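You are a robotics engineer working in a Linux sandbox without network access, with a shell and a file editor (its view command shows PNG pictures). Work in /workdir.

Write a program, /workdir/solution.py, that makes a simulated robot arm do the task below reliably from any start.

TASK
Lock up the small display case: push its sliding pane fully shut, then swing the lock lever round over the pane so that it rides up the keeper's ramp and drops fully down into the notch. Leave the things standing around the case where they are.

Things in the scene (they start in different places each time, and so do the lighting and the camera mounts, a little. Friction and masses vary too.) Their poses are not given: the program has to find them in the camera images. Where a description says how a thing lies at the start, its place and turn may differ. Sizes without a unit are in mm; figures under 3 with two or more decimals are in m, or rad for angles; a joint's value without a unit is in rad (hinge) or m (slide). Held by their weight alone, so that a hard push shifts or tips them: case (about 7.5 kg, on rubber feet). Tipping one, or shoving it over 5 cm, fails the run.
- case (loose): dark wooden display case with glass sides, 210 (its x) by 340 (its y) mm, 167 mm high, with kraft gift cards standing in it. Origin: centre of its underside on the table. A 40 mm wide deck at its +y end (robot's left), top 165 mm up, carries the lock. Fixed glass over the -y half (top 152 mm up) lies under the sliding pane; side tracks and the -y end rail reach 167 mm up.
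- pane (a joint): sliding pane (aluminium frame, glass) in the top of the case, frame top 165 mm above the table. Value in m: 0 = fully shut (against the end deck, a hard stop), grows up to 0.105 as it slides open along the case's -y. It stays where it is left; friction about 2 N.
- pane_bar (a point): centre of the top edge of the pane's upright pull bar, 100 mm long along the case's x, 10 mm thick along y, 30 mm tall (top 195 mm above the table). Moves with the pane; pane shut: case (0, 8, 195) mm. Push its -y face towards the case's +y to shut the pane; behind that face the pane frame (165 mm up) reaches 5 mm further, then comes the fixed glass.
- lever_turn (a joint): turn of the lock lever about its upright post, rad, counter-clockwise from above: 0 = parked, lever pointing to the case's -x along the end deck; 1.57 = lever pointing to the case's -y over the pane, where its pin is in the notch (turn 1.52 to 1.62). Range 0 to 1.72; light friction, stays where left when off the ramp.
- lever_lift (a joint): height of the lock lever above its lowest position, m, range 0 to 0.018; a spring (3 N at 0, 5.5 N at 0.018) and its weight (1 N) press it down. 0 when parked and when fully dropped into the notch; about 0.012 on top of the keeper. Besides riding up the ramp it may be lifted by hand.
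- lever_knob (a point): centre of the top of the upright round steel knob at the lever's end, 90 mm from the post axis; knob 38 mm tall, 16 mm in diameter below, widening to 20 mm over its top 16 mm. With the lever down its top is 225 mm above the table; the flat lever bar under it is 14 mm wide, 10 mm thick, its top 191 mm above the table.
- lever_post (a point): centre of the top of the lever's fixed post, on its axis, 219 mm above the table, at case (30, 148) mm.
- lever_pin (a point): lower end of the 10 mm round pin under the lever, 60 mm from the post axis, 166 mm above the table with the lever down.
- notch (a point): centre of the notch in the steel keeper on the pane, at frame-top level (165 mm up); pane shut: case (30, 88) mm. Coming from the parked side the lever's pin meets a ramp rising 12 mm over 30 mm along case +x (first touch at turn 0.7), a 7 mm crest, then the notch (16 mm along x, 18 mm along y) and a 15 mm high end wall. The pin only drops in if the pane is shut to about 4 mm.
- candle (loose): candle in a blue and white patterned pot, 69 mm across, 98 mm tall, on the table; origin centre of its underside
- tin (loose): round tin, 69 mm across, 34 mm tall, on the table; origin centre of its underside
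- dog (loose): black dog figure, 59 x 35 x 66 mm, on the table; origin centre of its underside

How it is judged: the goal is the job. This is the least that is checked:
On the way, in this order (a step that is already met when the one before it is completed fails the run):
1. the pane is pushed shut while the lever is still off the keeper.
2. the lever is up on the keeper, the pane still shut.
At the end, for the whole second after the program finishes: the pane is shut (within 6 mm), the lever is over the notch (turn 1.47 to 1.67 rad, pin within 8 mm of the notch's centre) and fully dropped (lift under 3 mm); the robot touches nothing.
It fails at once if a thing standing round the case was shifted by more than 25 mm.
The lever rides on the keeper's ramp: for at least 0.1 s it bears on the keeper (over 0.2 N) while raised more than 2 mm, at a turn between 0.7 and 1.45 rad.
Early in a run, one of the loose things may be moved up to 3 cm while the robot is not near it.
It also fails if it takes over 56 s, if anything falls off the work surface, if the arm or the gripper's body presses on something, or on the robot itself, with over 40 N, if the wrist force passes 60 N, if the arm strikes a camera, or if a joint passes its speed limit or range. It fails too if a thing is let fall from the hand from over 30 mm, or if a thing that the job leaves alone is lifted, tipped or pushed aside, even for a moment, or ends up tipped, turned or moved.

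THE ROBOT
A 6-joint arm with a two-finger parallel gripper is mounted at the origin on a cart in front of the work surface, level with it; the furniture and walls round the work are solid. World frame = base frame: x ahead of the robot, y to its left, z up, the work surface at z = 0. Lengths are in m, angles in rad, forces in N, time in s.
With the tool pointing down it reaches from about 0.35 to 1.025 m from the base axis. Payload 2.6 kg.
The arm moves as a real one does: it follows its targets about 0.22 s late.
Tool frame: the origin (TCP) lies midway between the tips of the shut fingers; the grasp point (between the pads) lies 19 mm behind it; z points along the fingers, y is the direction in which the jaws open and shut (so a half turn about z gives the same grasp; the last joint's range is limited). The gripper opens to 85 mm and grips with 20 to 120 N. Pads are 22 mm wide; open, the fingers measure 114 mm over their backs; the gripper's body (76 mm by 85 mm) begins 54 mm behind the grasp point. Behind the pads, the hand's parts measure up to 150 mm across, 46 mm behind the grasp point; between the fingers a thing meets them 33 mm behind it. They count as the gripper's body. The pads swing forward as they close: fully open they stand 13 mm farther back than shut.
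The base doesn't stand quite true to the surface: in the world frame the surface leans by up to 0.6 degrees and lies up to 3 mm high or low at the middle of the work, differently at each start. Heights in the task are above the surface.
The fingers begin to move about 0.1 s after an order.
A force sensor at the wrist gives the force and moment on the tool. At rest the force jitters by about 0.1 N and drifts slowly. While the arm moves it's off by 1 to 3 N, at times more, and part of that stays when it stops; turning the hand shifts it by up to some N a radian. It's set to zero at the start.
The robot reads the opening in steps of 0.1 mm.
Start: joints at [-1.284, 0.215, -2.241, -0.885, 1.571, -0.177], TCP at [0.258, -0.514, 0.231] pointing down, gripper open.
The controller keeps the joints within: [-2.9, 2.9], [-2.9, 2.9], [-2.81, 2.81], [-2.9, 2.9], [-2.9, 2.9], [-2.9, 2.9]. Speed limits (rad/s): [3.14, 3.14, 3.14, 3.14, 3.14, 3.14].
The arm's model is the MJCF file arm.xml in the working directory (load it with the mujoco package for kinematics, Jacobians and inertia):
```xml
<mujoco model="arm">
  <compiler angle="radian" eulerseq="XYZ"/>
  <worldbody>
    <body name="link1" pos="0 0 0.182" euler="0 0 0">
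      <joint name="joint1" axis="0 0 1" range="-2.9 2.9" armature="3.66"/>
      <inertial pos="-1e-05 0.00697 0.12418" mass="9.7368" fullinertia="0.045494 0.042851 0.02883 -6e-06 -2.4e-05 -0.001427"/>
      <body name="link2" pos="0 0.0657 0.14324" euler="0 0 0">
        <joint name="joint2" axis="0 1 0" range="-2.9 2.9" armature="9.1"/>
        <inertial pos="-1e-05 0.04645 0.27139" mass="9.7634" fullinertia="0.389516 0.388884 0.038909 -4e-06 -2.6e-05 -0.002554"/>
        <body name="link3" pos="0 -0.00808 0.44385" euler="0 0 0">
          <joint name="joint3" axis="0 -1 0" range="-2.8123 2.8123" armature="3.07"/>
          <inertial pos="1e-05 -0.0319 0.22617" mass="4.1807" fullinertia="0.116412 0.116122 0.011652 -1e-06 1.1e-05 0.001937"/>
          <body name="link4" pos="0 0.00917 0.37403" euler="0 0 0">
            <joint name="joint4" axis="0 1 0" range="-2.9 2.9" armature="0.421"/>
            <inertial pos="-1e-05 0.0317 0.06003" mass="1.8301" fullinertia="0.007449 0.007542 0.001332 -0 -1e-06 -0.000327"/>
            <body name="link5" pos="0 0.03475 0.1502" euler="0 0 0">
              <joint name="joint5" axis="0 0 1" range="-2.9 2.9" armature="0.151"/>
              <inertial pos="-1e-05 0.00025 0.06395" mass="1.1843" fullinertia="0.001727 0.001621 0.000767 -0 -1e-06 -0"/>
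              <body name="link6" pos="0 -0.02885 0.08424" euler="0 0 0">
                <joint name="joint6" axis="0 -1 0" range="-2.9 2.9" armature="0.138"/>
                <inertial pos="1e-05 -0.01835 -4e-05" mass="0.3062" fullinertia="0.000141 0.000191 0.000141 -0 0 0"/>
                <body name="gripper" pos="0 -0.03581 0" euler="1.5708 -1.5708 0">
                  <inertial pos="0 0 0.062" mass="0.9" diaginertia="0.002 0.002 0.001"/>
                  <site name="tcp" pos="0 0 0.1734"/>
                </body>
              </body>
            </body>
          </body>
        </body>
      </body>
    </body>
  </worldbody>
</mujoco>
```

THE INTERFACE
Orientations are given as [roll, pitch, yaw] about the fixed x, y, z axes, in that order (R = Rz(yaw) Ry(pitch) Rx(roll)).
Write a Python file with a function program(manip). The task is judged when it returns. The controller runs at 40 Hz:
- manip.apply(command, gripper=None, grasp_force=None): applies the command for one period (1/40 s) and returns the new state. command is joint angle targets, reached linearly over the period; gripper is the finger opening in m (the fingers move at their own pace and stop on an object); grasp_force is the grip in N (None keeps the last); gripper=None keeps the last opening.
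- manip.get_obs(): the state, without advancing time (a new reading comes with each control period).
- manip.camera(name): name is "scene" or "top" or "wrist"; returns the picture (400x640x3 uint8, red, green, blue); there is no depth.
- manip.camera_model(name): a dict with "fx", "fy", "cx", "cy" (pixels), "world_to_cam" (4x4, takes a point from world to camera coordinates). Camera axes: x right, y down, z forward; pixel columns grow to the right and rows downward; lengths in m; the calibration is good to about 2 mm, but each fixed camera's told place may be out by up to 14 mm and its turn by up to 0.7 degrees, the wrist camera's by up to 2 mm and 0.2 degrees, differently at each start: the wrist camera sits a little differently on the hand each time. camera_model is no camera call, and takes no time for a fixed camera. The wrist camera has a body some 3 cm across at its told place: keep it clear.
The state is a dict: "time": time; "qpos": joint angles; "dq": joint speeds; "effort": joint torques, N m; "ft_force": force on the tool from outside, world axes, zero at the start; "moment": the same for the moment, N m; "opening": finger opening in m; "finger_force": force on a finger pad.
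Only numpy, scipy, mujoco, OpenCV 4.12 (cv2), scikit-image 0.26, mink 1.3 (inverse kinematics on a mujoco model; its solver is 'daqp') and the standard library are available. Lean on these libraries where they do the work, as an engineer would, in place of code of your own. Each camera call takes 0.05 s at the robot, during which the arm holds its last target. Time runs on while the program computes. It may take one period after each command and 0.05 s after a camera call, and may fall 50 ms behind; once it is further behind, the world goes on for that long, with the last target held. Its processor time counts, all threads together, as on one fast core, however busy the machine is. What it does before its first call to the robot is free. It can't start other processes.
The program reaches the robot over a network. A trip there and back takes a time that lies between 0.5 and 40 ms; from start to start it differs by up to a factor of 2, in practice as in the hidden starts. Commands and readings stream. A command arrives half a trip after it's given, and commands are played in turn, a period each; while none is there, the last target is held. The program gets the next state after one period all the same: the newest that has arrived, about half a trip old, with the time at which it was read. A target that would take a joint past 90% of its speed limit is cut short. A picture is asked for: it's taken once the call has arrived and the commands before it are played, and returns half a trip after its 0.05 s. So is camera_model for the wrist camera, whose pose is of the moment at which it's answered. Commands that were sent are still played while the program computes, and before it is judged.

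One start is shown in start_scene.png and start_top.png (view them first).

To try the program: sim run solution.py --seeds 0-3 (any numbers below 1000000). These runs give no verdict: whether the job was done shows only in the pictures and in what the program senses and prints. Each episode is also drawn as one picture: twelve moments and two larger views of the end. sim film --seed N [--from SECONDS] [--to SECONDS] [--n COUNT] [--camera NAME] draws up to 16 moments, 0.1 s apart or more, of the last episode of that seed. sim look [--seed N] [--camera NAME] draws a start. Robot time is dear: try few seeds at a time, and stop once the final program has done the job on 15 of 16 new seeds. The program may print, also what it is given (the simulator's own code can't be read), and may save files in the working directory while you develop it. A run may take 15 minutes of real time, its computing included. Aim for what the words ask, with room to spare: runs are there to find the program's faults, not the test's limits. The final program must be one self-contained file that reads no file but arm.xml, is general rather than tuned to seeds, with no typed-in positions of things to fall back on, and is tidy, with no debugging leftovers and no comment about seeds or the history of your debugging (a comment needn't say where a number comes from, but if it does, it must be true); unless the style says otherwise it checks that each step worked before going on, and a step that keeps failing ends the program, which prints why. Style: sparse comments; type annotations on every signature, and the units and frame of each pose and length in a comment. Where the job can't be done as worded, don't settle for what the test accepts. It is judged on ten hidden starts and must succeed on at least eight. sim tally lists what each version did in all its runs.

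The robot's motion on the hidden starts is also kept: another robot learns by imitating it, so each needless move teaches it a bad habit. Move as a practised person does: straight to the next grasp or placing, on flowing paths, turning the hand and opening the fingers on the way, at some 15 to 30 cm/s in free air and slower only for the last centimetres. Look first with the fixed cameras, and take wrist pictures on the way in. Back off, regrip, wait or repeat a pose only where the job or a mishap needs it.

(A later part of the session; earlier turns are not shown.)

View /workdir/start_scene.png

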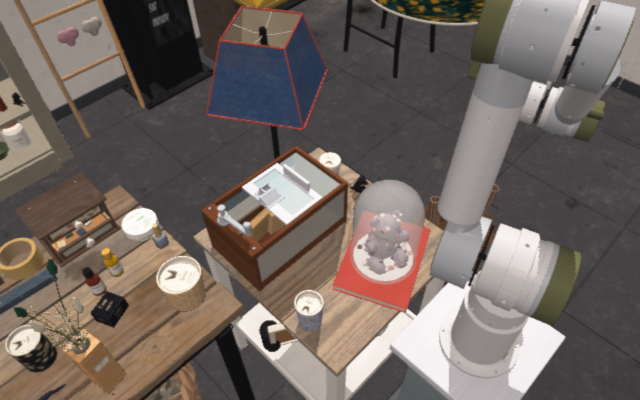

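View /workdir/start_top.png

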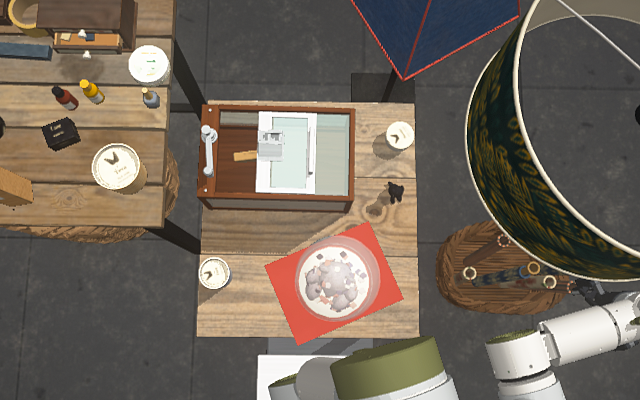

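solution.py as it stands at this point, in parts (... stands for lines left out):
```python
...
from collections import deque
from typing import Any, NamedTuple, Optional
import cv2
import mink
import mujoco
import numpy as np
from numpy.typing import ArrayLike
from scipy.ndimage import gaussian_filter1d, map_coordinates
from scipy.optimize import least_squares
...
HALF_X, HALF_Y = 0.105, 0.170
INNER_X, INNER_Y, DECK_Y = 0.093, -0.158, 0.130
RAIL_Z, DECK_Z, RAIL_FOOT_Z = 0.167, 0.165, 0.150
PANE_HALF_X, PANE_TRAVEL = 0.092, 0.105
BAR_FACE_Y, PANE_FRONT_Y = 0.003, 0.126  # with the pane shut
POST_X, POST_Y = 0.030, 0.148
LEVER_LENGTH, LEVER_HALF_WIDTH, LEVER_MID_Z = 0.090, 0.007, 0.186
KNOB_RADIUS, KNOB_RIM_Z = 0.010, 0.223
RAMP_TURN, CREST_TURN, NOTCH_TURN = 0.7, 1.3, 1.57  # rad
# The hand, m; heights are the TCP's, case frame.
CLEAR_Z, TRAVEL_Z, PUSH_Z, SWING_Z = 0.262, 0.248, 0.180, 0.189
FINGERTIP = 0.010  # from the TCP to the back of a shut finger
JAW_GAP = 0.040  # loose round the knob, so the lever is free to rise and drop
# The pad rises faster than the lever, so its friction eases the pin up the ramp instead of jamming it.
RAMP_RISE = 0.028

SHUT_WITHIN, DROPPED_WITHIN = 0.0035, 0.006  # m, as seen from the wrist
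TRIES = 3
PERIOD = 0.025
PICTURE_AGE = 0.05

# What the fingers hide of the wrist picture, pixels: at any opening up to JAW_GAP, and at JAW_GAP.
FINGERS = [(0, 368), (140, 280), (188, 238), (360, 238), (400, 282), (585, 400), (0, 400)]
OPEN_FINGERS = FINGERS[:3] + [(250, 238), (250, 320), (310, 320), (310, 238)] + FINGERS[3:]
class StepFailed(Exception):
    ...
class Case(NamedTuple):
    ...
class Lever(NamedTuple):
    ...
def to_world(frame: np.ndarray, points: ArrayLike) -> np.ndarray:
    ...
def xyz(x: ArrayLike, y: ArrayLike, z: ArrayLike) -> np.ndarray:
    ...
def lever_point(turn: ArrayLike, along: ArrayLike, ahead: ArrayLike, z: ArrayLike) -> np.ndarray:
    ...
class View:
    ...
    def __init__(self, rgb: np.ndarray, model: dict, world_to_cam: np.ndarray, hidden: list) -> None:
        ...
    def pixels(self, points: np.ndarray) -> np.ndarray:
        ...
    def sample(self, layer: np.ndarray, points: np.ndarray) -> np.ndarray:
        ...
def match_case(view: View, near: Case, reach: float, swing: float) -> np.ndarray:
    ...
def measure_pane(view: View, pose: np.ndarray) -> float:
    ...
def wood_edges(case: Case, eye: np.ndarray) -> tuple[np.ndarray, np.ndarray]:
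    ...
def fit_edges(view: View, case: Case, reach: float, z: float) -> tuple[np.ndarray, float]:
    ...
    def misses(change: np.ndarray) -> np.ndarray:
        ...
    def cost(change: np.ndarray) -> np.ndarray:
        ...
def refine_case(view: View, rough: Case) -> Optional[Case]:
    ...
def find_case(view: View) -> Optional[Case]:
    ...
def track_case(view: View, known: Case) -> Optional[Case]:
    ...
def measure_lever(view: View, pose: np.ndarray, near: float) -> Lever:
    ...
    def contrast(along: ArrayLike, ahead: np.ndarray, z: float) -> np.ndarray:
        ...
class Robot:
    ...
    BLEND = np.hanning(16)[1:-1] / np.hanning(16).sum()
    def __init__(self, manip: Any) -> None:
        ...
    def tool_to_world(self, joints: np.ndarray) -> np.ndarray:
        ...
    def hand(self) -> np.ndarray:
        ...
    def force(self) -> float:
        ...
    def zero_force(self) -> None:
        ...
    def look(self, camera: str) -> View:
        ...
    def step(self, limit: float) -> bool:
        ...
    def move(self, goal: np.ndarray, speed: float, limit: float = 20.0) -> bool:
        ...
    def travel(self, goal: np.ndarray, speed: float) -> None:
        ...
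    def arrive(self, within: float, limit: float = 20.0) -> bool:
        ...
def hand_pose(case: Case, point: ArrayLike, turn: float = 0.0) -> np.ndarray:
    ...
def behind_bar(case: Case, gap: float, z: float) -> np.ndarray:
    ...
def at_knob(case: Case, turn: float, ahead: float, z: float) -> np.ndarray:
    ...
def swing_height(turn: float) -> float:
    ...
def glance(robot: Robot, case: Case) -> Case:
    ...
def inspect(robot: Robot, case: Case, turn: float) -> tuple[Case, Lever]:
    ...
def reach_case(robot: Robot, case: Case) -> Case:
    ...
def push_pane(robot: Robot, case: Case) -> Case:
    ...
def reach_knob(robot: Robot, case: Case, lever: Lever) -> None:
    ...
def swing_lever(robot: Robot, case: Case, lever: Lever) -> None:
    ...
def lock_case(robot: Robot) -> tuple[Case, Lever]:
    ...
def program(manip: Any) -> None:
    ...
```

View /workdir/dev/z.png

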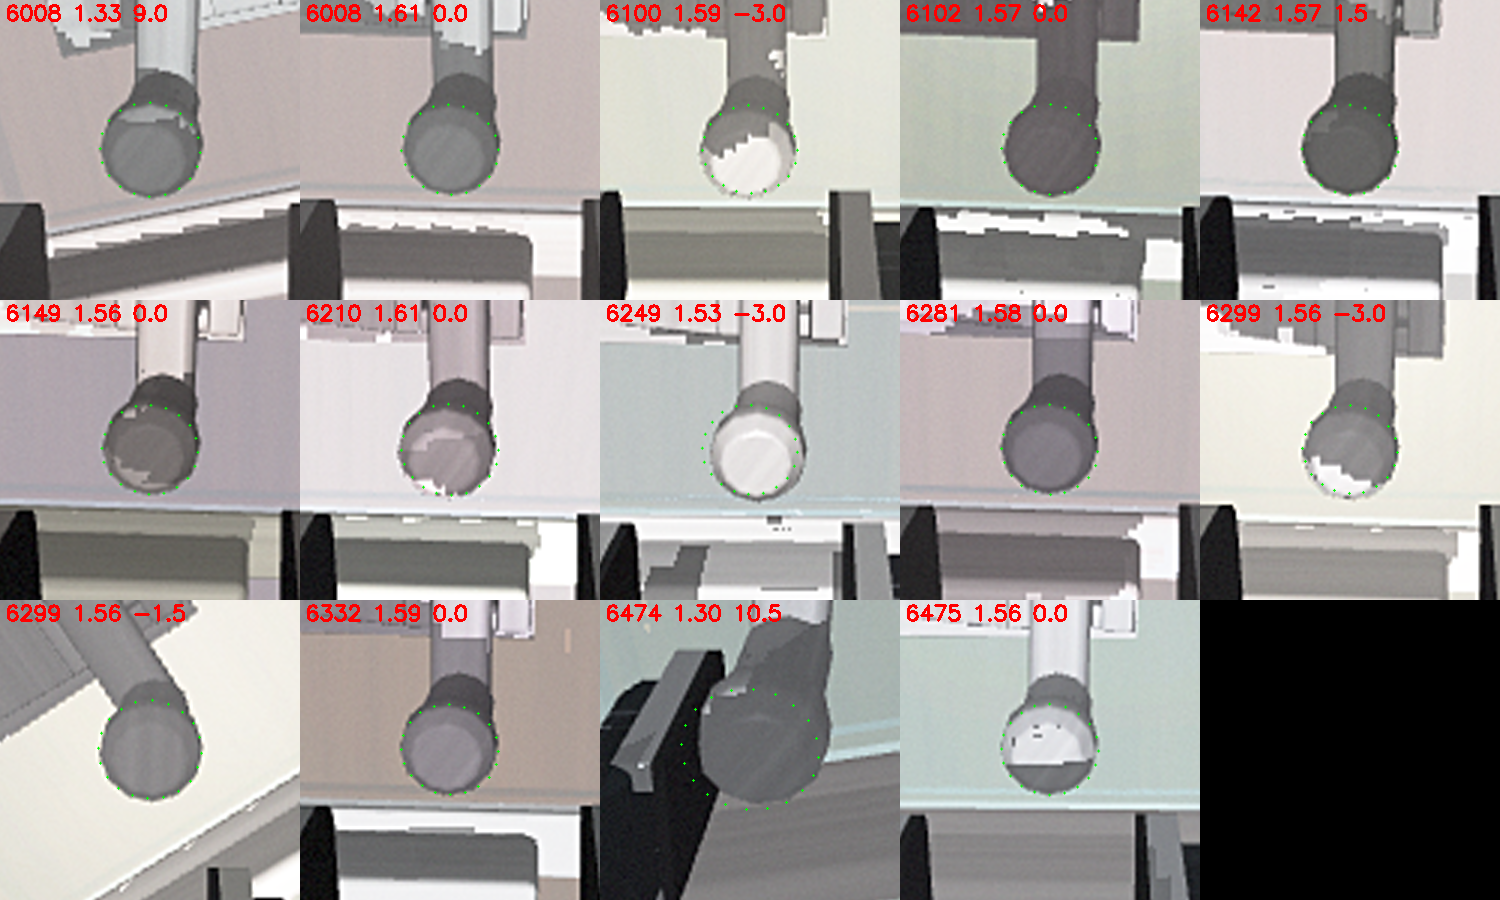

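```bash
cd /workdir; sed -i 's/0.0035, 0.006  #/0.003, 0.005  #/' solution.py; cat solution.py; sim run solution.py --seeds 100-103
```

```text
"""Shut the display case's sliding pane and swing its lock lever into the notch.

Lengths are in m, angles in rad, forces in N and times in s. A pose is (x, y, z, yaw); a hand
pose is that of the TCP, pointing down, with the jaws opening along the y axis turned by yaw.
"""
from collections import deque
from typing import Any, NamedTuple, Optional

import cv2
import mink
import mujoco
import numpy as np
from numpy.typing import ArrayLike
from scipy.ndimage import gaussian_filter1d, map_coordinates
from scipy.optimize import least_squares

cv2.setNumThreads(1)

# The case, m, case frame.
HALF_X, HALF_Y = 0.105, 0.170
INNER_X, INNER_Y, DECK_Y = 0.093, -0.158, 0.130
RAIL_Z, DECK_Z, RAIL_FOOT_Z = 0.167, 0.165, 0.150
PANE_HALF_X, PANE_TRAVEL = 0.092, 0.105
BAR_FACE_Y, PANE_FRONT_Y = 0.003, 0.126  # with the pane shut
POST_X, POST_Y = 0.030, 0.148
LEVER_LENGTH, LEVER_HALF_WIDTH, LEVER_MID_Z = 0.090, 0.007, 0.186
KNOB_RADIUS, KNOB_RIM_Z = 0.010, 0.223
RAMP_TURN, CREST_TURN, NOTCH_TURN = 0.7, 1.3, 1.57  # rad

# The hand, m; heights are the TCP's, case frame.
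CLEAR_Z, TRAVEL_Z, PUSH_Z, SWING_Z = 0.262, 0.248, 0.180, 0.189
FINGERTIP = 0.010  # from the TCP to the back of a shut finger
JAW_GAP = 0.040  # loose round the knob, so the lever is free to rise and drop
# The pad rises faster than the lever, so its friction eases the pin up the ramp instead of jamming it.
RAMP_RISE = 0.028

SHUT_WITHIN, DROPPED_WITHIN = 0.003, 0.005  # m, as seen from the wrist
TRIES = 3
PERIOD = 0.025
PICTURE_AGE = 0.05

# What the fingers hide of the wrist picture, pixels: at any opening up to JAW_GAP, and at JAW_GAP.
FINGERS = [(0, 368), (140, 280), (188, 238), (360, 238), (400, 282), (585, 400), (0, 400)]
OPEN_FINGERS = FINGERS[:3] + [(250, 238), (250, 320), (310, 320), (310, 238)] + FINGERS[3:]


class StepFailed(Exception):
    """A step of the job did not work."""


class Case(NamedTuple):
    pose: np.ndarray  # world frame, m and rad
    pane: float  # how far the pane is open, m


class Lever(NamedTuple):
    turn: float  # from parked, rad
    lift: float  # above its lowest, m


def to_world(frame: np.ndarray, points: ArrayLike) -> np.ndarray:
    """Take points (..., 3), m, from the frame with the given world pose to the world frame."""
    c, s = np.cos(frame[3]), np.sin(frame[3])
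    return np.asarray(points) @ np.array([[c, s, 0], [-s, c, 0], [0, 0, 1]]) + frame[:3]


def xyz(x: ArrayLike, y: ArrayLike, z: ArrayLike) -> np.ndarray:
    return np.stack(np.broadcast_arrays(x, y, z), axis=-1)


def lever_point(turn: ArrayLike, along: ArrayLike, ahead: ArrayLike, z: ArrayLike) -> np.ndarray:
    """Case-frame points, m, `along` the lever from its post and `ahead` of it in its swing."""
    c, s = np.cos(turn), np.sin(turn)
    return xyz(POST_X - along * c + ahead * s, POST_Y - along * s - ahead * c, z)


class View:
    """A picture with its camera; `world_to_cam` is 4x4, m, and `hidden` a polygon, pixels."""

    def __init__(self, rgb: np.ndarray, model: dict, world_to_cam: np.ndarray, hidden: list) -> None:
        lens = np.array([[model["fx"], 0, model["cx"]], [0, model["fy"], model["cy"]], [0, 0, 1]])
        self.projection = lens @ world_to_cam[:3]
        self.eye = np.linalg.inv(world_to_cam)[:3, 3]  # world frame, m
        self.clear = np.ones(rgb.shape[:2], np.float32)
        if hidden:
            cv2.fillPoly(self.clear, [np.array(hidden)], 0)
        red, green, blue = cv2.split(rgb.astype(np.float32))
        total = red + green + blue + 10
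        self.grey = total / 3
        # Colour ratios hold up in shadow. "Pale" is metal or glass.
        self.wood = np.clip(((red - green) / total - 0.06) / 0.12, 0, 1) * self.clear
        self.pale = ((np.abs(red - blue) < 0.1 * total) & (self.grey > 85)) * self.clear

    def pixels(self, points: np.ndarray) -> np.ndarray:
        """Project world points (..., 3), m."""
        p = points @ self.projection[:, :3].T + self.projection[:, 3]
        return p[..., :2] / p[..., 2:]

    def sample(self, layer: np.ndarray, points: np.ndarray) -> np.ndarray:
        """Read a layer at world points (..., 3), m; 0 outside the picture."""
        p = self.pixels(points)
        return map_coordinates(layer, [p[..., 1], p[..., 0]], order=1)


def match_case(view: View, near: Case, reach: float, swing: float) -> np.ndarray:
    """Rough world pose of the case, within `reach` (m) and `swing` (rad) of `near`."""
    guess = near.pose
    cell, half = 0.005, 41  # m, cells
    span = round(reach / cell)
    axis = np.arange(-half - span, half + span + 1) * cell
    plane = to_world(guess, xyz(axis[:, None], axis, DECK_Z))
    seen = np.dstack([view.sample(view.wood, plane), view.sample(view.pale, plane)])
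    patch = xyz(axis[span:-span, None], axis[span:-span], 0)
    matches = []
    for yaw in np.arange(-swing, swing + 0.01, 0.04):
        x, y, _ = np.moveaxis(to_world(np.array([0, 0, 0, -yaw]), patch), -1, 0)
        inside = (abs(x) < INNER_X) & (y > INNER_Y) & (y < DECK_Y)
        rim = (abs(x) < HALF_X) & (abs(y) < HALF_Y) & ~inside
        glazed = inside & (y < PANE_FRONT_Y - near.pane)
        template = np.dstack([2.0 * rim - glazed, 1.0 * glazed - rim]).astype(np.float32)
        _, score, _, (col, row) = cv2.minMaxLoc(cv2.matchTemplate(seen, template, cv2.TM_CCORR))
        matches.append((score, (row - span) * cell, (col - span) * cell, yaw))
    _, dx, dy, yaw = max(matches)
    return np.append(to_world(guess, (dx, dy, 0)), guess[3] + yaw)


def measure_pane(view: View, pose: np.ndarray) -> float:
    """How far the pane is open, m, given the case's world pose."""
    y = np.arange(0.005, DECK_Y + 0.008, 0.0005)
    points = to_world(pose, xyz(np.linspace(-0.085, 0.085, 35)[:, None], y, DECK_Z))
    paleness = view.sample(view.pale, points) - 0.5 * view.sample(view.clear, points)
    rough = y[np.cumsum(paleness.sum(axis=0)).argmax()]
    slope = gaussian_filter1d(view.sample(view.grey, points), 1.5, axis=1, order=1)
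    slope = (slope * view.sample(view.clear, points)).sum(axis=0)
    return PANE_FRONT_Y - float(y[(slope * (abs(y - rough) < 0.012)).argmin()])


def wood_edges(case: Case, eye: np.ndarray) -> tuple[np.ndarray, np.ndarray]:
    """Case-frame points (m) and outward normals of the wood's outline, seen from a world point."""
    ex, ey, _ = to_world(np.array([0, 0, 0, -case.pose[3]]), eye - case.pose[:3])
    end_z = RAIL_FOOT_Z if ey > INNER_Y else RAIL_Z
    lines = [((-0.085, INNER_Y, end_z), (0.085, INNER_Y, end_z), (0, 1, 0))]
    for side, top_z in ((-1, RAIL_Z), (1, DECK_Z)):
        x, z = side * INNER_X, RAIL_FOOT_Z if side * ex < INNER_X else RAIL_Z
        lines.append(((x, INNER_Y + 0.008, z), (x, -case.pane - 0.015, z), (-side, 0, 0)))
        x, front = side * PANE_HALF_X, PANE_FRONT_Y - case.pane
        lines.append(((x, front - 0.120, DECK_Z), (x, front - 0.010, DECK_Z), (-side, 0, 0)))
        if side * ex < HALF_X:
            lines.append(((side * HALF_X, -0.16, RAIL_Z), (side * HALF_X, 0.16, RAIL_Z), (side, 0, 0)))
        if side * ey < HALF_Y:
            lines.append(((-0.095, side * HALF_Y, top_z), (0.095, side * HALF_Y, top_z), (0, side, 0)))
    count = 24
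    return (np.vstack([np.linspace(a, b, count) for a, b, _ in lines]),
            np.repeat([normal for _, _, normal in lines], count, axis=0))


def fit_edges(view: View, case: Case, reach: float, z: float) -> tuple[np.ndarray, float]:
    """Fit the case's world pose to edges within `reach` (m), favouring the world height `z` (m).

    Also returns the share of the visible outline that agrees with the fit.
    """
    points, normals = wood_edges(case, view.eye)
    offsets = np.linspace(-reach, reach, 41)[:, None]
    scans = to_world(case.pose, points[:, None] + offsets * normals[:, None])
    # Outside, the wood stands out by its colour; against glass and pane, by its darkness.
    outer = (points * normals).sum(axis=1, keepdims=True) > 0
    wood = np.where(outer, view.sample(view.wood, scans), -view.sample(view.grey, scans) / 100)
    steepest = gaussian_filter1d(wood, 2.0, axis=1, order=1, mode="nearest").argmin(axis=1)
    visible = view.sample(view.clear, scans).min(axis=1) > 0.99
    used = np.flatnonzero(visible & (np.ptp(wood, axis=1) > 0.25))
    if len(used) < 30:
        return case.pose, 0.0
    found = view.pixels(scans[used, steepest[used]])
    points, tangents = points[used], np.cross(normals[used], (0, 0, 0.001))
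    run = view.pixels(to_world(case.pose, points + tangents)) - view.pixels(to_world(case.pose, points))
    across = run[:, ::-1] * (1, -1) / np.linalg.norm(run, axis=1, keepdims=True)
    slack = np.array([0.008, 0.008, 0.0015, 0.04])

    def misses(change: np.ndarray) -> np.ndarray:
        return ((view.pixels(to_world(case.pose + change * slack, points)) - found) * across).sum(axis=1)

    def cost(change: np.ndarray) -> np.ndarray:
        miss = misses(change)
        return np.r_[0.4 * miss / (1 + miss**2) ** 0.3, change + (0, 0, (case.pose[2] - z) / slack[2], 0)]

    change = least_squares(cost, np.zeros(4), method="lm", ftol=1e-4).x
    return case.pose + change * slack, float((abs(misses(change)) < 3.5).sum() / visible.sum())


def refine_case(view: View, rough: Case) -> Optional[Case]:
    pose = rough.pose
    for reach in (0.012, 0.005):
        pose, agreement = fit_edges(view, Case(pose, rough.pane), reach, rough.pose[2])
    return Case(pose, rough.pane) if agreement > 0.7 else None


def find_case(view: View) -> Optional[Case]:
    """Search all that the arm can reach ahead of it."""
    pose = match_case(view, Case(np.array([0.68, 0, 0, 0]), PANE_TRAVEL), 0.35, 0.6)
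    case = refine_case(view, Case(pose, measure_pane(view, pose)))
    return case and Case(case.pose, measure_pane(view, case.pose))


def track_case(view: View, known: Case) -> Optional[Case]:
    """Find the case again; it may have been moved by a few centimetres."""
    return refine_case(view, Case(match_case(view, known, 0.065, 0.12), known.pane))


def measure_lever(view: View, pose: np.ndarray, near: float) -> Lever:
    """Match the outline of the lever `near` a turn (rad), given the case's world pose."""
    turns = np.arange(max(near - 0.3, -0.04), near + 0.3, 0.01)
    lifts = np.arange(-0.0045, 0.016, 0.0015) if turns[-1] > RAMP_TURN else np.zeros(1)

    def contrast(along: ArrayLike, ahead: np.ndarray, z: float) -> np.ndarray:
        points = lever_point(turns[:, None, None, None], along, ahead, z + lifts[:, None, None])
        points = to_world(pose, points)
        shade, colour = (np.ptp(view.sample(layer, points), axis=-1) for layer in (view.grey, view.wood))
        return ((np.tanh(shade / 40) + colour) * view.sample(view.clear, points).min(axis=-1)).mean(axis=-1)

    astride = np.array([-0.001, 0.001])
    side, along = np.tile([-1, 1], 10)[:, None], np.linspace(0.022, 0.076, 20)[:, None]
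    # Only the knob's far side is a clean outline; the near side merges with the bar.
    angle, radius = np.linspace(-1.5, 1.5, 20)[:, None], KNOB_RADIUS + astride / 2
    score = contrast(along, side * (LEVER_HALF_WIDTH + astride), LEVER_MID_Z)
    score += contrast(LEVER_LENGTH + radius * np.cos(angle), radius * np.sin(angle), KNOB_RIM_Z)
    i, j = np.unravel_index(score.argmax(), score.shape)
    return Lever(float(turns[i]), float(lifts[j]))


class Robot:
    """Steers a lead pose along straight lines; the hand follows a smoothed copy of it."""

    BLEND = np.hanning(16)[1:-1] / np.hanning(16).sum()

    def __init__(self, manip: Any) -> None:
        model = mujoco.MjModel.from_xml_path("arm.xml")
        self.commanded, self.measured = mink.Configuration(model), mink.Configuration(model)
        self.task = mink.FrameTask("tcp", "site", position_cost=1.0, orientation_cost=1.0)
        self.manip, self.state = manip, manip.get_obs()
        self.commanded.update(self.state["qpos"])
        tool = self.tool_to_world(self.state["qpos"])
        self.wrist = manip.camera_model("wrist")
        self.tool_to_cam = np.asarray(self.wrist["world_to_cam"]) @ tool
        self.opening: Optional[float] = None  # m
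        self.force_zero = np.zeros(3)
        self.lead = self.hand()  # world frame
        self.trail = deque([self.lead] * len(self.BLEND), maxlen=len(self.BLEND))

    def tool_to_world(self, joints: np.ndarray) -> np.ndarray:
        self.measured.update(joints)
        return self.measured.get_transform_frame_to_world("tcp", "site").as_matrix()

    def hand(self) -> np.ndarray:
        """The measured hand pose, world frame."""
        tool = self.tool_to_world(self.state["qpos"])
        return np.append(tool[:3, 3], np.arctan2(tool[1, 0], tool[0, 0]))

    def force(self) -> float:
        return float(np.linalg.norm(self.state["ft_force"] - self.force_zero))

    def zero_force(self) -> None:
        self.force_zero = np.array(self.state["ft_force"])

    def look(self, camera: str) -> View:
        rgb = self.manip.camera(camera)
        if camera != "wrist":
            model = self.manip.camera_model(camera)
            return View(rgb, model, np.asarray(model["world_to_cam"]), [])
        self.state = self.manip.get_obs()
        tool = self.tool_to_world(self.state["qpos"] - PICTURE_AGE * self.state["dq"])
        hidden = OPEN_FINGERS if self.state["opening"] > 0.8 * JAW_GAP else FINGERS
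        return View(rgb, self.wrist, self.tool_to_cam @ np.linalg.inv(tool), hidden)

    def step(self, limit: float) -> bool:
        """Run one period; past `limit` (N), pull the lead back to the hand and return False."""
        self.trail.append(self.lead)
        pose = self.BLEND @ np.array(self.trail)
        down = mink.SO3.from_rpy_radians(np.pi, 0.0, pose[3])
        self.task.set_target(mink.SE3.from_rotation_and_translation(down, pose[:3]))
        for _ in range(2):
            velocity = mink.solve_ik(self.commanded, [self.task], 1.0, "daqp", damping=1e-8)
            self.commanded.integrate_inplace(velocity, 1.0)
        self.state = self.manip.apply(self.commanded.q, gripper=self.opening)
        if self.force() <= limit:
            return True
        self.lead = self.hand()
        self.trail.extend([self.lead] * len(self.BLEND))
        return False

    def move(self, goal: np.ndarray, speed: float, limit: float = 20.0) -> bool:
        """Lead to a world hand pose at `speed` (m/s), without stopping there; False if blocked."""
        gap = goal - self.lead
        duration = max(np.linalg.norm(gap[:3]) / speed, abs(gap[3]) / 1.5)
        for self.lead in np.linspace(self.lead, goal, max(round(duration / PERIOD), 1) + 1)[1:]:
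            if not self.step(limit):
                return False
        return True

    def travel(self, goal: np.ndarray, speed: float) -> None:
        """Like `move`, through what should be free air."""
        if not self.move(goal, speed):
            self.step(np.inf)
            raise StepFailed("the hand ran into something")

    def arrive(self, within: float, limit: float = 20.0) -> bool:
        """Let the hand come `within` (m) of the lead; False if blocked."""
        for _ in range(40):
            if np.linalg.norm((self.hand() - self.lead)[:3]) < within:
                break
            if not self.step(limit):
                return False
        return True


def hand_pose(case: Case, point: ArrayLike, turn: float = 0.0) -> np.ndarray:
    """World hand pose for a point (m) and a turn (rad) in the case frame."""
    return np.append(to_world(case.pose, point), case.pose[3] + turn)


def behind_bar(case: Case, gap: float, z: float) -> np.ndarray:
    """World hand pose with the fingers `gap` (m) short of the bar, at case height `z` (m)."""
    return hand_pose(case, (0, BAR_FACE_Y - case.pane - FINGERTIP - gap, z))


def at_knob(case: Case, turn: float, ahead: float, z: float) -> np.ndarray:
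    """World hand pose `ahead` (m) of the knob at `turn` (rad), at case height `z` (m)."""
    return hand_pose(case, lever_point(turn, LEVER_LENGTH, ahead, z), turn)


def swing_height(turn: float) -> float:
    """Height of the TCP, m, case frame, at a turn (rad) of the lever."""
    return SWING_Z + float(np.interp(turn, (RAMP_TURN - 0.08, CREST_TURN + 0.05), (0, RAMP_RISE)))


def glance(robot: Robot, case: Case) -> Case:
    return track_case(robot.look("wrist"), case) or case


def inspect(robot: Robot, case: Case, turn: float) -> tuple[Case, Lever]:
    """Measure the case, its pane and its lever (expected near `turn`, rad) from the wrist."""
    for _ in range(TRIES):
        view = robot.look("wrist")
        seen = track_case(view, case) or track_case(view, Case(case.pose, measure_pane(view, case.pose)))
        if seen:
            return Case(seen.pose, measure_pane(view, seen.pose)), measure_lever(view, seen.pose, turn)
        robot.arrive(0.001)
    raise StepFailed("the wrist camera cannot make out the case")


def reach_case(robot: Robot, case: Case) -> Case:
    robot.opening = 0.0
    start, end = robot.lead, behind_bar(case, 0.080, 0.225)
    # Bow the path away from the base: tall things stand on the near side of the table.
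    bow = (start + end) / 2
    bow[:2] *= 1.2
    for u in np.linspace(0, 1, 9)[1:]:
        robot.travel((1 - u) ** 2 * start + 2 * u * (1 - u) * bow + u**2 * end, 0.19)
    return glance(robot, case)


def push_pane(robot: Robot, case: Case) -> Case:
    """Come down behind the bar and push until something stops the hand."""
    robot.zero_force()
    if not (robot.move(behind_bar(case, 0.035, PUSH_Z), 0.14, 10.0)
            and robot.move(behind_bar(case, 0.010, PUSH_Z), 0.09, 10.0)):
        return case
    robot.zero_force()
    shut = Case(glance(robot, case).pose, 0.0)
    if robot.move(behind_bar(shut, 0.010, PUSH_Z), 0.065, 10.0):
        forward = hand_pose(shut, (0, 1, 0)) - shut.pose
        pane = min((behind_bar(shut, 0, PUSH_Z) - robot.hand()) @ forward, case.pane)
        shut = Case(glance(robot, Case(shut.pose, pane)).pose, 0.0)
        stop = robot.lead + forward * ((behind_bar(shut, 0, PUSH_Z) - robot.lead) @ forward)
        if robot.move(stop - 0.004 * forward, 0.04, 10.0):
            robot.move(stop + 0.015 * forward, 0.014, 8.0)
    return shut


def reach_knob(robot: Robot, case: Case, lever: Lever) -> None:
    """Leave the bar, clear it and head for a place above the knob."""
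    back = np.append(to_world(robot.lead, (0, -0.009, 0.002)), robot.lead[3])
    robot.move(back, 0.08, np.inf)
    robot.move(back + (0, 0, 0.040, 0), 0.15, np.inf)
    robot.move(hand_pose(case, (-0.015, 0.035, TRAVEL_Z)), 0.2, 35.0)
    robot.opening = JAW_GAP
    robot.travel(at_knob(case, lever.turn, 0, TRAVEL_Z), 0.2)


def swing_lever(robot: Robot, case: Case, lever: Lever) -> None:
    """Lower the jaws round the knob, push it round into the notch and lift off."""
    robot.travel(at_knob(case, lever.turn, 0, TRAVEL_Z - 0.010 + lever.lift), 0.06)
    robot.zero_force()
    ahead = JAW_GAP / 2 - KNOB_RADIUS
    start, end = min(lever.turn, NOTCH_TURN), NOTCH_TURN + 0.03
    path = [(at_knob(case, start, 0, swing_height(start)), 0.1),
            (at_knob(case, start, ahead, swing_height(start)), 0.05)]
    for turn in np.linspace(start, end, int((end - start) / 0.08) + 2)[1:]:
        speed = 0.1 if turn < RAMP_TURN else 0.07 if turn < NOTCH_TURN - 0.1 else 0.03
        path.append((at_knob(case, turn, ahead, swing_height(turn)), speed))
    if all(robot.move(pose, speed, 14.0) for pose, speed in path):
        robot.arrive(0.003, 14.0)
    off = np.append(to_world(robot.lead, (0, 0.005, 0.001)), robot.lead[3])
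    robot.move(off, 0.04, np.inf)
    robot.move(np.array([off[0], off[1], case.pose[2] + CLEAR_Z, off[3]]), 0.15, np.inf)
    robot.arrive(0.003, np.inf)


def lock_case(robot: Robot) -> tuple[Case, Lever]:
    for _ in range(TRIES):
        view = robot.look("top")
        if case := find_case(view):
            break
    else:
        raise StepFailed("the top camera cannot make out the case")
    lever = measure_lever(view, case.pose, RAMP_TURN / 3)
    case = reach_case(robot, case)
    case = push_pane(robot, case)
    reach_knob(robot, case, lever)
    pushes, swings = 1, 0
    while True:
        case, lever = inspect(robot, case, lever.turn)
        if case.pane > SHUT_WITHIN:
            if pushes == TRIES:
                raise StepFailed(f"the pane is still {case.pane * 1000:.0f} mm open")
            pushes += 1
            robot.opening = 0.0
            robot.travel(behind_bar(case, 0.035, TRAVEL_Z), 0.22)
            case = push_pane(robot, case)
            reach_knob(robot, case, lever)
        elif abs(lever.turn - NOTCH_TURN) > 0.07 or lever.lift > DROPPED_WITHIN:
            if swings == TRIES:
                raise StepFailed(f"the lever stays at {lever.turn:.2f} rad, {lever.lift * 1000:.0f} mm up")
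            swings += 1
            swing_lever(robot, case, lever)
            lever = lever._replace(turn=robot.lead[3] - case.pose[3])
        else:
            return case, lever


def program(manip: Any) -> None:
    try:
        case, lever = lock_case(Robot(manip))
    except StepFailed as failure:
        print(f"Stopped: {failure}.")
    else:
        print(f"Locked. As seen from the wrist: pane {case.pane * 1000:.1f} mm open, "
              f"lever at {lever.turn:.2f} rad and {lever.lift * 1000:.1f} mm up.")
seed 100: ran (13.11 s, 0.15 s of it while the program computed)
  peaks (forces smoothed over 0.04 s; joint_speed as a share of its limit): {'wrist_N': 13.72, 'joint_speed': 0.36}
  printed:
    Locked. As seen from the wrist: pane 0.0 mm open, lever at 1.56 rad and 0.0 mm up.
seed 101: ran (12.96 s, 0.13 s of it while the program computed)
  peaks (forces smoothed over 0.04 s; joint_speed as a share of its limit): {'wrist_N': 11.91, 'joint_speed': 0.36}
  printed:
    Locked. As seen from the wrist: pane 0.0 mm open, lever at 1.57 rad and -3.0 mm up.
seed 102: ran (12.75 s, 0.08 s of it while the program computed)
  peaks (forces smoothed over 0.04 s; joint_speed as a share of its limit): {'wrist_N': 12.72, 'joint_speed': 0.35}
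  printed:
    Locked. As seen from the wrist: pane 0.0 mm open, lever at 1.58 rad and 0.0 mm up.
seed 103: ran (12.41 s, 0.08 s of it while the program computed)
  peaks (forces smoothed over 0.04 s; joint_speed as a share of its limit): {'wrist_N': 11.34, 'joint_speed': 0.34}
  printed:
    Locked. As seen from the wrist: pane 0.0 mm open, lever at 1.57 rad and 0.0 mm up.
seed 100 drawn, picture: /workdir/pics/film_19_100.png
seed 101 drawn, picture: /workdir/pics/film_19_101.png
seed 102 drawn, picture: /workdir/pics/film_19_102.png
seed 103 drawn, picture: /workdir/pics/film_19_103.png
4 run
```

```bash
cd /workdir; (sim run solution.py --seeds 104-109; sim run solution.py --seeds 110-115) | grep -v -e printed: -e drawn; sim tally; python - <<'E'
import cv2,glob,numpy as np
im=[cv2.imread(glob.glob(f'pics/film_*_{s}.png')[0])[675:1050,20:470] for s in range(100,116)]
cv2.imwrite('dev/z.png',np.vstack([np.hstack(im[i:i+4]) for i in range(0,16,4)]))
E
```

View /workdir/dev/z.png

```text
seed 104: ran (12.44 s, 0.11 s of it while the program computed)
  peaks (forces smoothed over 0.04 s; joint_speed as a share of its limit): {'wrist_N': 11.65, 'joint_speed': 0.35}
    Locked. As seen from the wrist: pane 0.0 mm open, lever at 1.57 rad and 0.0 mm up.
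seed 105: ran (13.2 s, 0.08 s of it while the program computed)
  peaks (forces smoothed over 0.04 s; joint_speed as a share of its limit): {'wrist_N': 11.71, 'joint_speed': 0.36}
    Locked. As seen from the wrist: pane 0.0 mm open, lever at 1.57 rad and 0.0 mm up.
seed 106: ran (12.67 s, 0.09 s of it while the program computed)
  peaks (forces smoothed over 0.04 s; joint_speed as a share of its limit): {'wrist_N': 11.53, 'joint_speed': 0.36}
    Locked. As seen from the wrist: pane 0.0 mm open, lever at 1.59 rad and -1.5 mm up.
seed 107: ran (12.66 s, 0.09 s of it while the program computed)
  peaks (forces smoothed over 0.04 s; joint_speed as a share of its limit): {'wrist_N': 11.61, 'joint_speed': 0.37}
    Locked. As seen from the wrist: pane 0.0 mm open, lever at 1.58 rad and -1.5 mm up.
seed 108: ran (12.62 s, 0.11 s of it while the program computed)
  peaks (forces smoothed over 0.04 s; joint_speed as a share of its limit): {'wrist_N': 10.53, 'joint_speed': 0.35}
    Locked. As seen from the wrist: pane 0.5 mm open, lever at 1.56 rad and 1.5 mm up.
seed 109: ran (12.86 s, 0.1 s of it while the program computed)
  peaks (forces smoothed over 0.04 s; joint_speed as a share of its limit): {'wrist_N': 12.31, 'joint_speed': 0.37}
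    Locked. As seen from the wrist: pane 0.0 mm open, lever at 1.58 rad and -1.5 mm up.
6 run
seed 110: ran (12.62 s, 0.16 s of it while the program computed)
  peaks (forces smoothed over 0.04 s; joint_speed as a share of its limit): {'wrist_N': 11.87, 'joint_speed': 0.35}
    Locked. As seen from the wrist: pane 0.0 mm open, lever at 1.58 rad and -1.5 mm up.
seed 111: ran (13.28 s, 0.1 s of it while the program computed)
  peaks (forces smoothed over 0.04 s; joint_speed as a share of its limit): {'wrist_N': 11.55, 'joint_speed': 0.35}
    Locked. As seen from the wrist: pane 0.0 mm open, lever at 1.57 rad and 0.0 mm up.
seed 112: ran (13.24 s, 0.13 s of it while the program computed)
  peaks (forces smoothed over 0.04 s; joint_speed as a share of its limit): {'wrist_N': 11.61, 'joint_speed': 0.35}
    Locked. As seen from the wrist: pane 0.0 mm open, lever at 1.58 rad and -4.5 mm up.
seed 113: ran (13.34 s, 0.07 s of it while the program computed)
  peaks (forces smoothed over 0.04 s; joint_speed as a share of its limit): {'wrist_N': 10.85, 'joint_speed': 0.37}
    Locked. As seen from the wrist: pane 0.0 mm open, lever at 1.59 rad and 0.0 mm up.
seed 114: ran (12.06 s, 0.1 s of it while the program computed)
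  peaks (forces smoothed over 0.04 s; joint_speed as a share of its limit): {'wrist_N': 12.71, 'joint_speed': 0.33}
    Locked. As seen from the wrist: pane 0.0 mm open, lever at 1.57 rad and -1.5 mm up.
seed 115: ran (12.91 s, 0.14 s of it while the program computed)
  peaks (forces smoothed over 0.04 s; joint_speed as a share of its limit): {'wrist_N': 11.52, 'joint_speed': 0.34}
    Locked. As seen from the wrist: pane 0.0 mm open, lever at 1.59 rad and -1.5 mm up.
6 run
version 1, dev/grab.py: 2 runs, on seeds 0-1; peak wrist force 0 N, highest fall 0 mm, largest shift of a thing to be left alone 0 mm
version 2, dev/survey.py: 1 runs, on seeds 0; peak wrist force 1 N, highest fall 0 mm, largest shift of a thing to be left alone 0 mm
version 3, dev/rec.py: 1 runs, on seeds 0; peak wrist force 22 N, highest fall 0 mm, largest shift of a thing to be left alone 0 mm
version 4, dev/rec.py: 3 runs, on seeds 0-2; peak wrist force 12 N, highest fall 0 mm, largest shift of a thing to be left alone 0 mm
version 5, dev/rec.py: 6 runs, on seeds 3-8; peak wrist force 14 N, highest fall 0 mm, largest shift of a thing to be left alone 0 mm
version 6, dev/fa.py: 1 runs, on seeds 9; peak wrist force 10 N, highest fall 0 mm, largest shift of a thing to be left alone 0 mm
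version 7, dev/fb.py: 1 runs, on seeds 10; peak wrist force 12 N, highest fall 0 mm, largest shift of a thing to be left alone 0 mm
version 8, solution.py as it stands: 16 runs, on seeds 100-115; peak wrist force 14 N, highest fall 0 mm, largest shift of a thing to be left alone 0 mm
```

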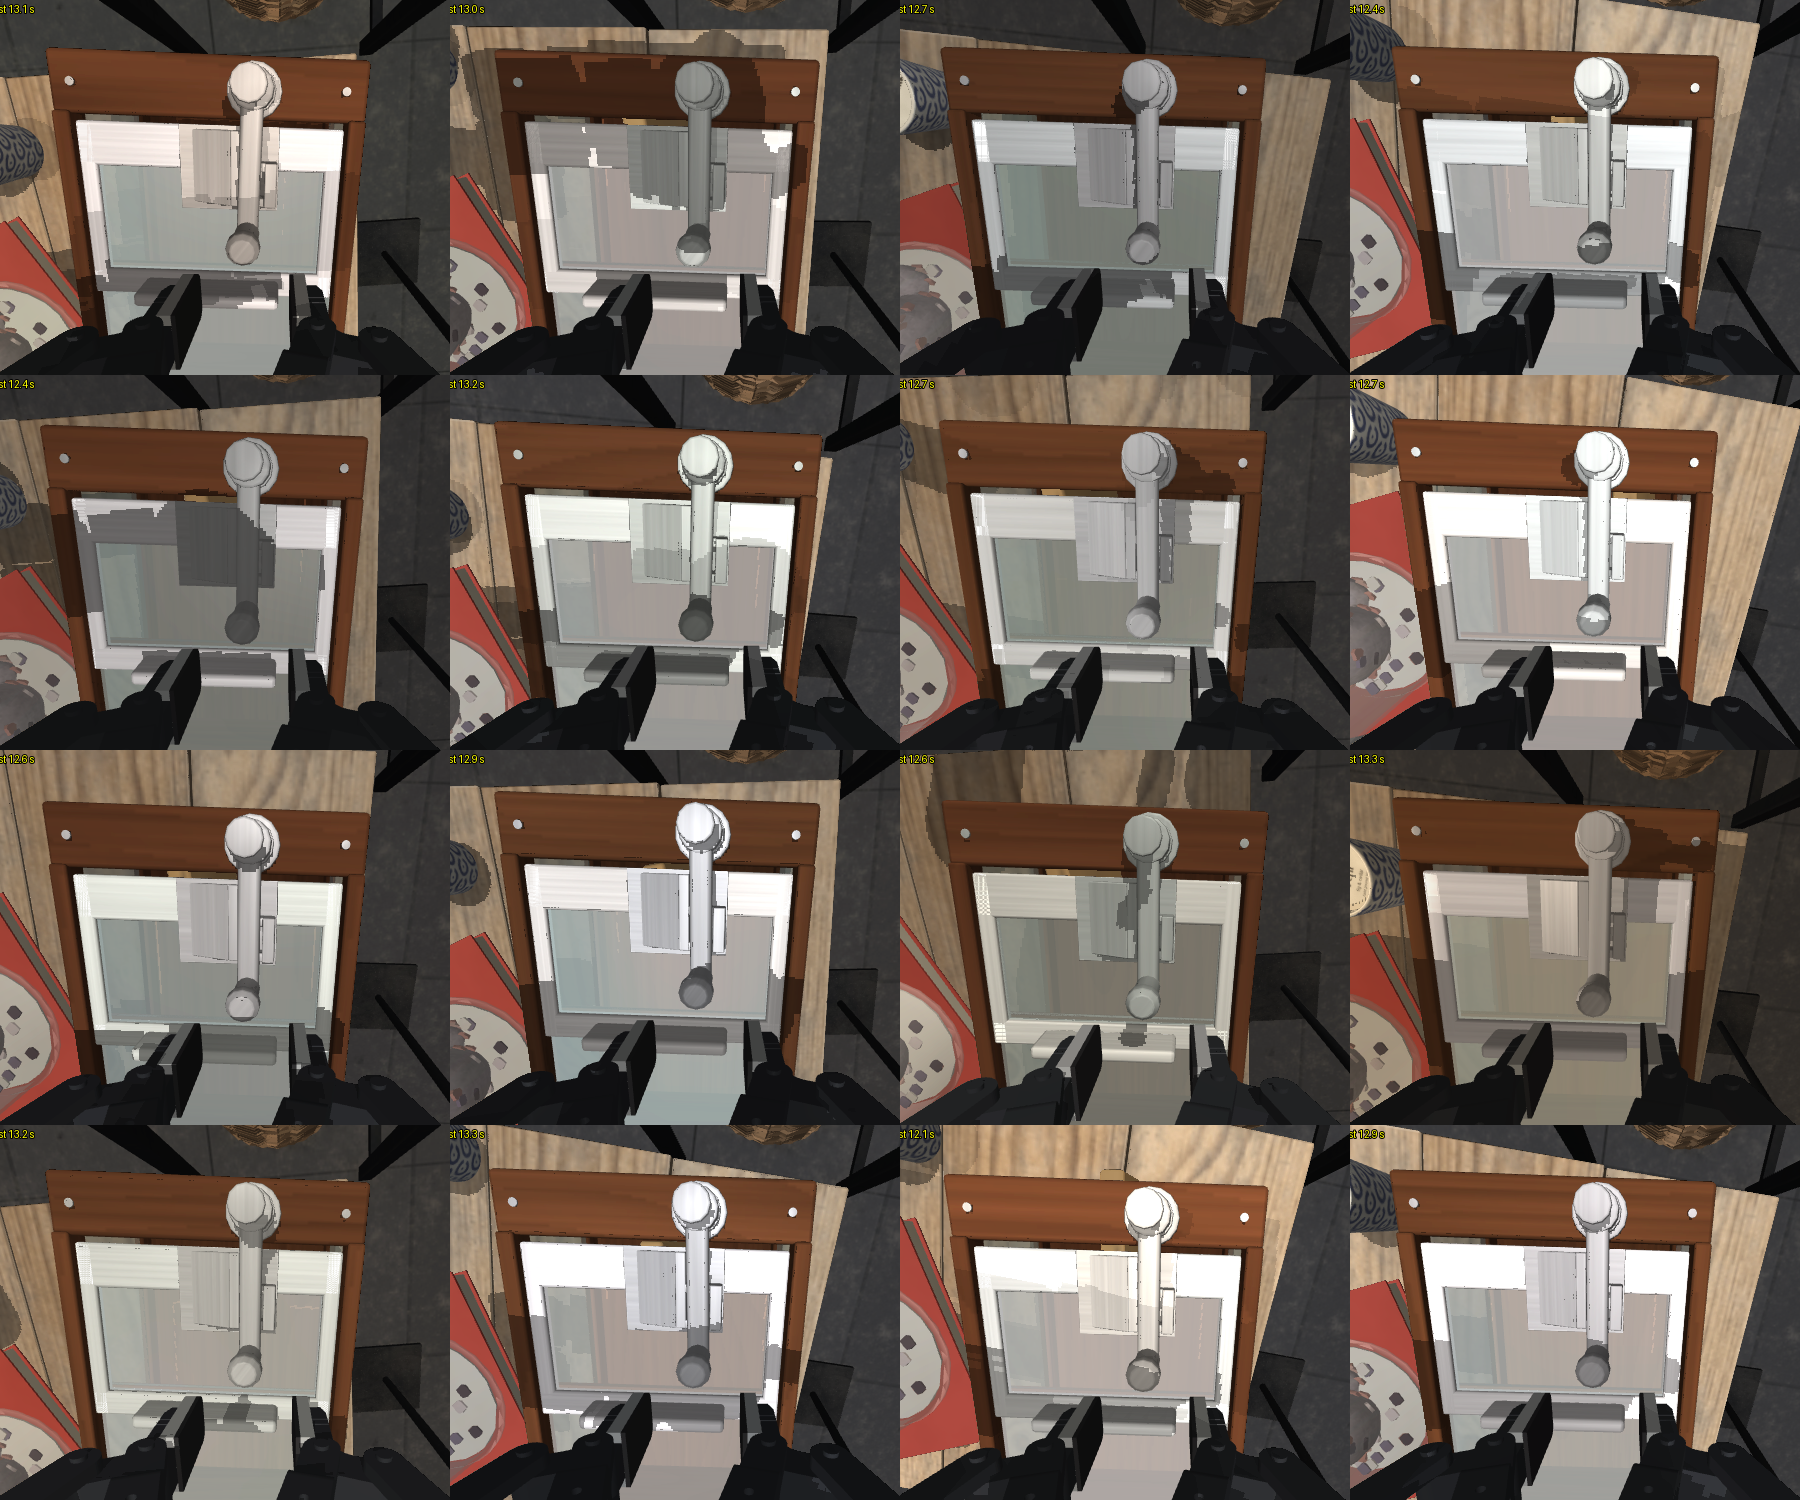

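```bash
cd /workdir; f=$(sim look --seed 114 --camera scene | awk '{print $2}'); python -c "
import cv2;cv2.imwrite('dev/z.png',cv2.resize(cv2.imread('$f')[130:320,170:400],None,fx=4,fy=4,interpolation=cv2.INTER_CUBIC))"
```

View /workdir/dev/z.png

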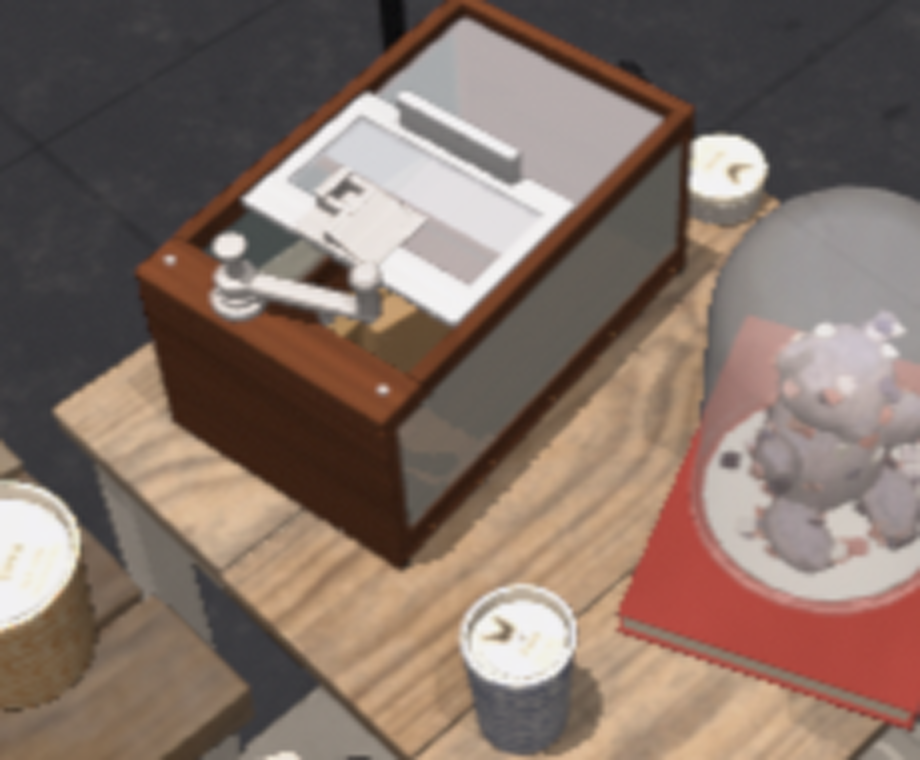

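```bash
cd /workdir; cp $(sim film --seed 114 --from 0.5 --to 4.5 --n 9 --camera scene | grep -o '/workdir.*png') dev/f1.png; python -c "
import cv2,numpy as np
a=cv2.imread('dev/f1.png');h,w=a.shape[0]//3,a.shape[1]//3
cv2.imwrite('dev/z.png',np.vstack([np.hstack([cv2.resize(a[i*h+50:i*h+230,j*w+100:j*w+290],None,fx=3,fy=3,interpolation=cv2.INTER_CUBIC) for j in range(3)]) for i in range(3)]))"
```

View /workdir/dev/z.png

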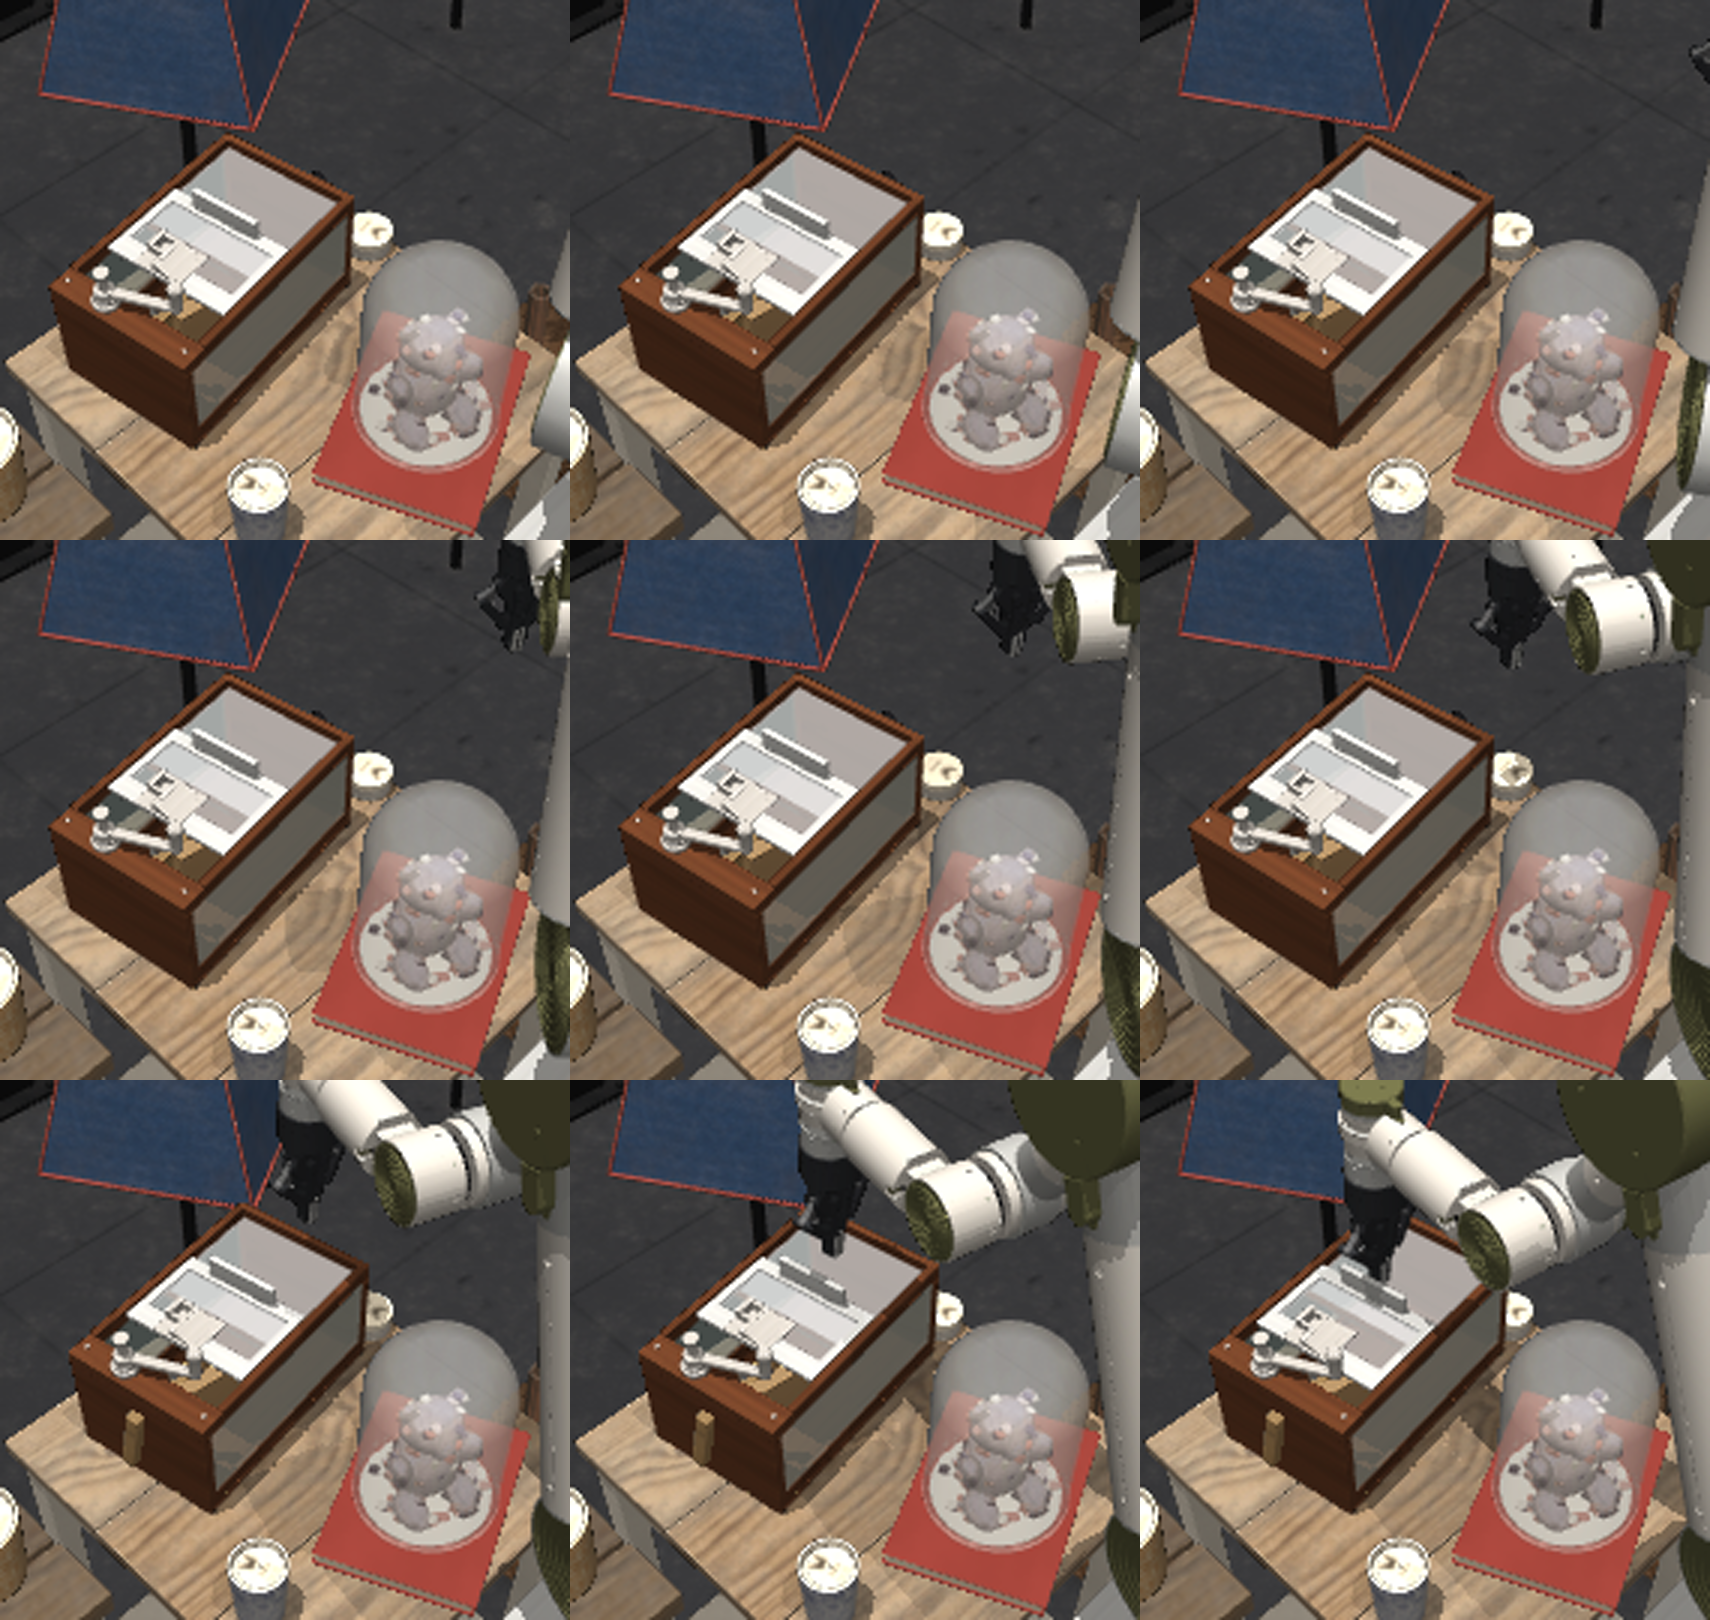

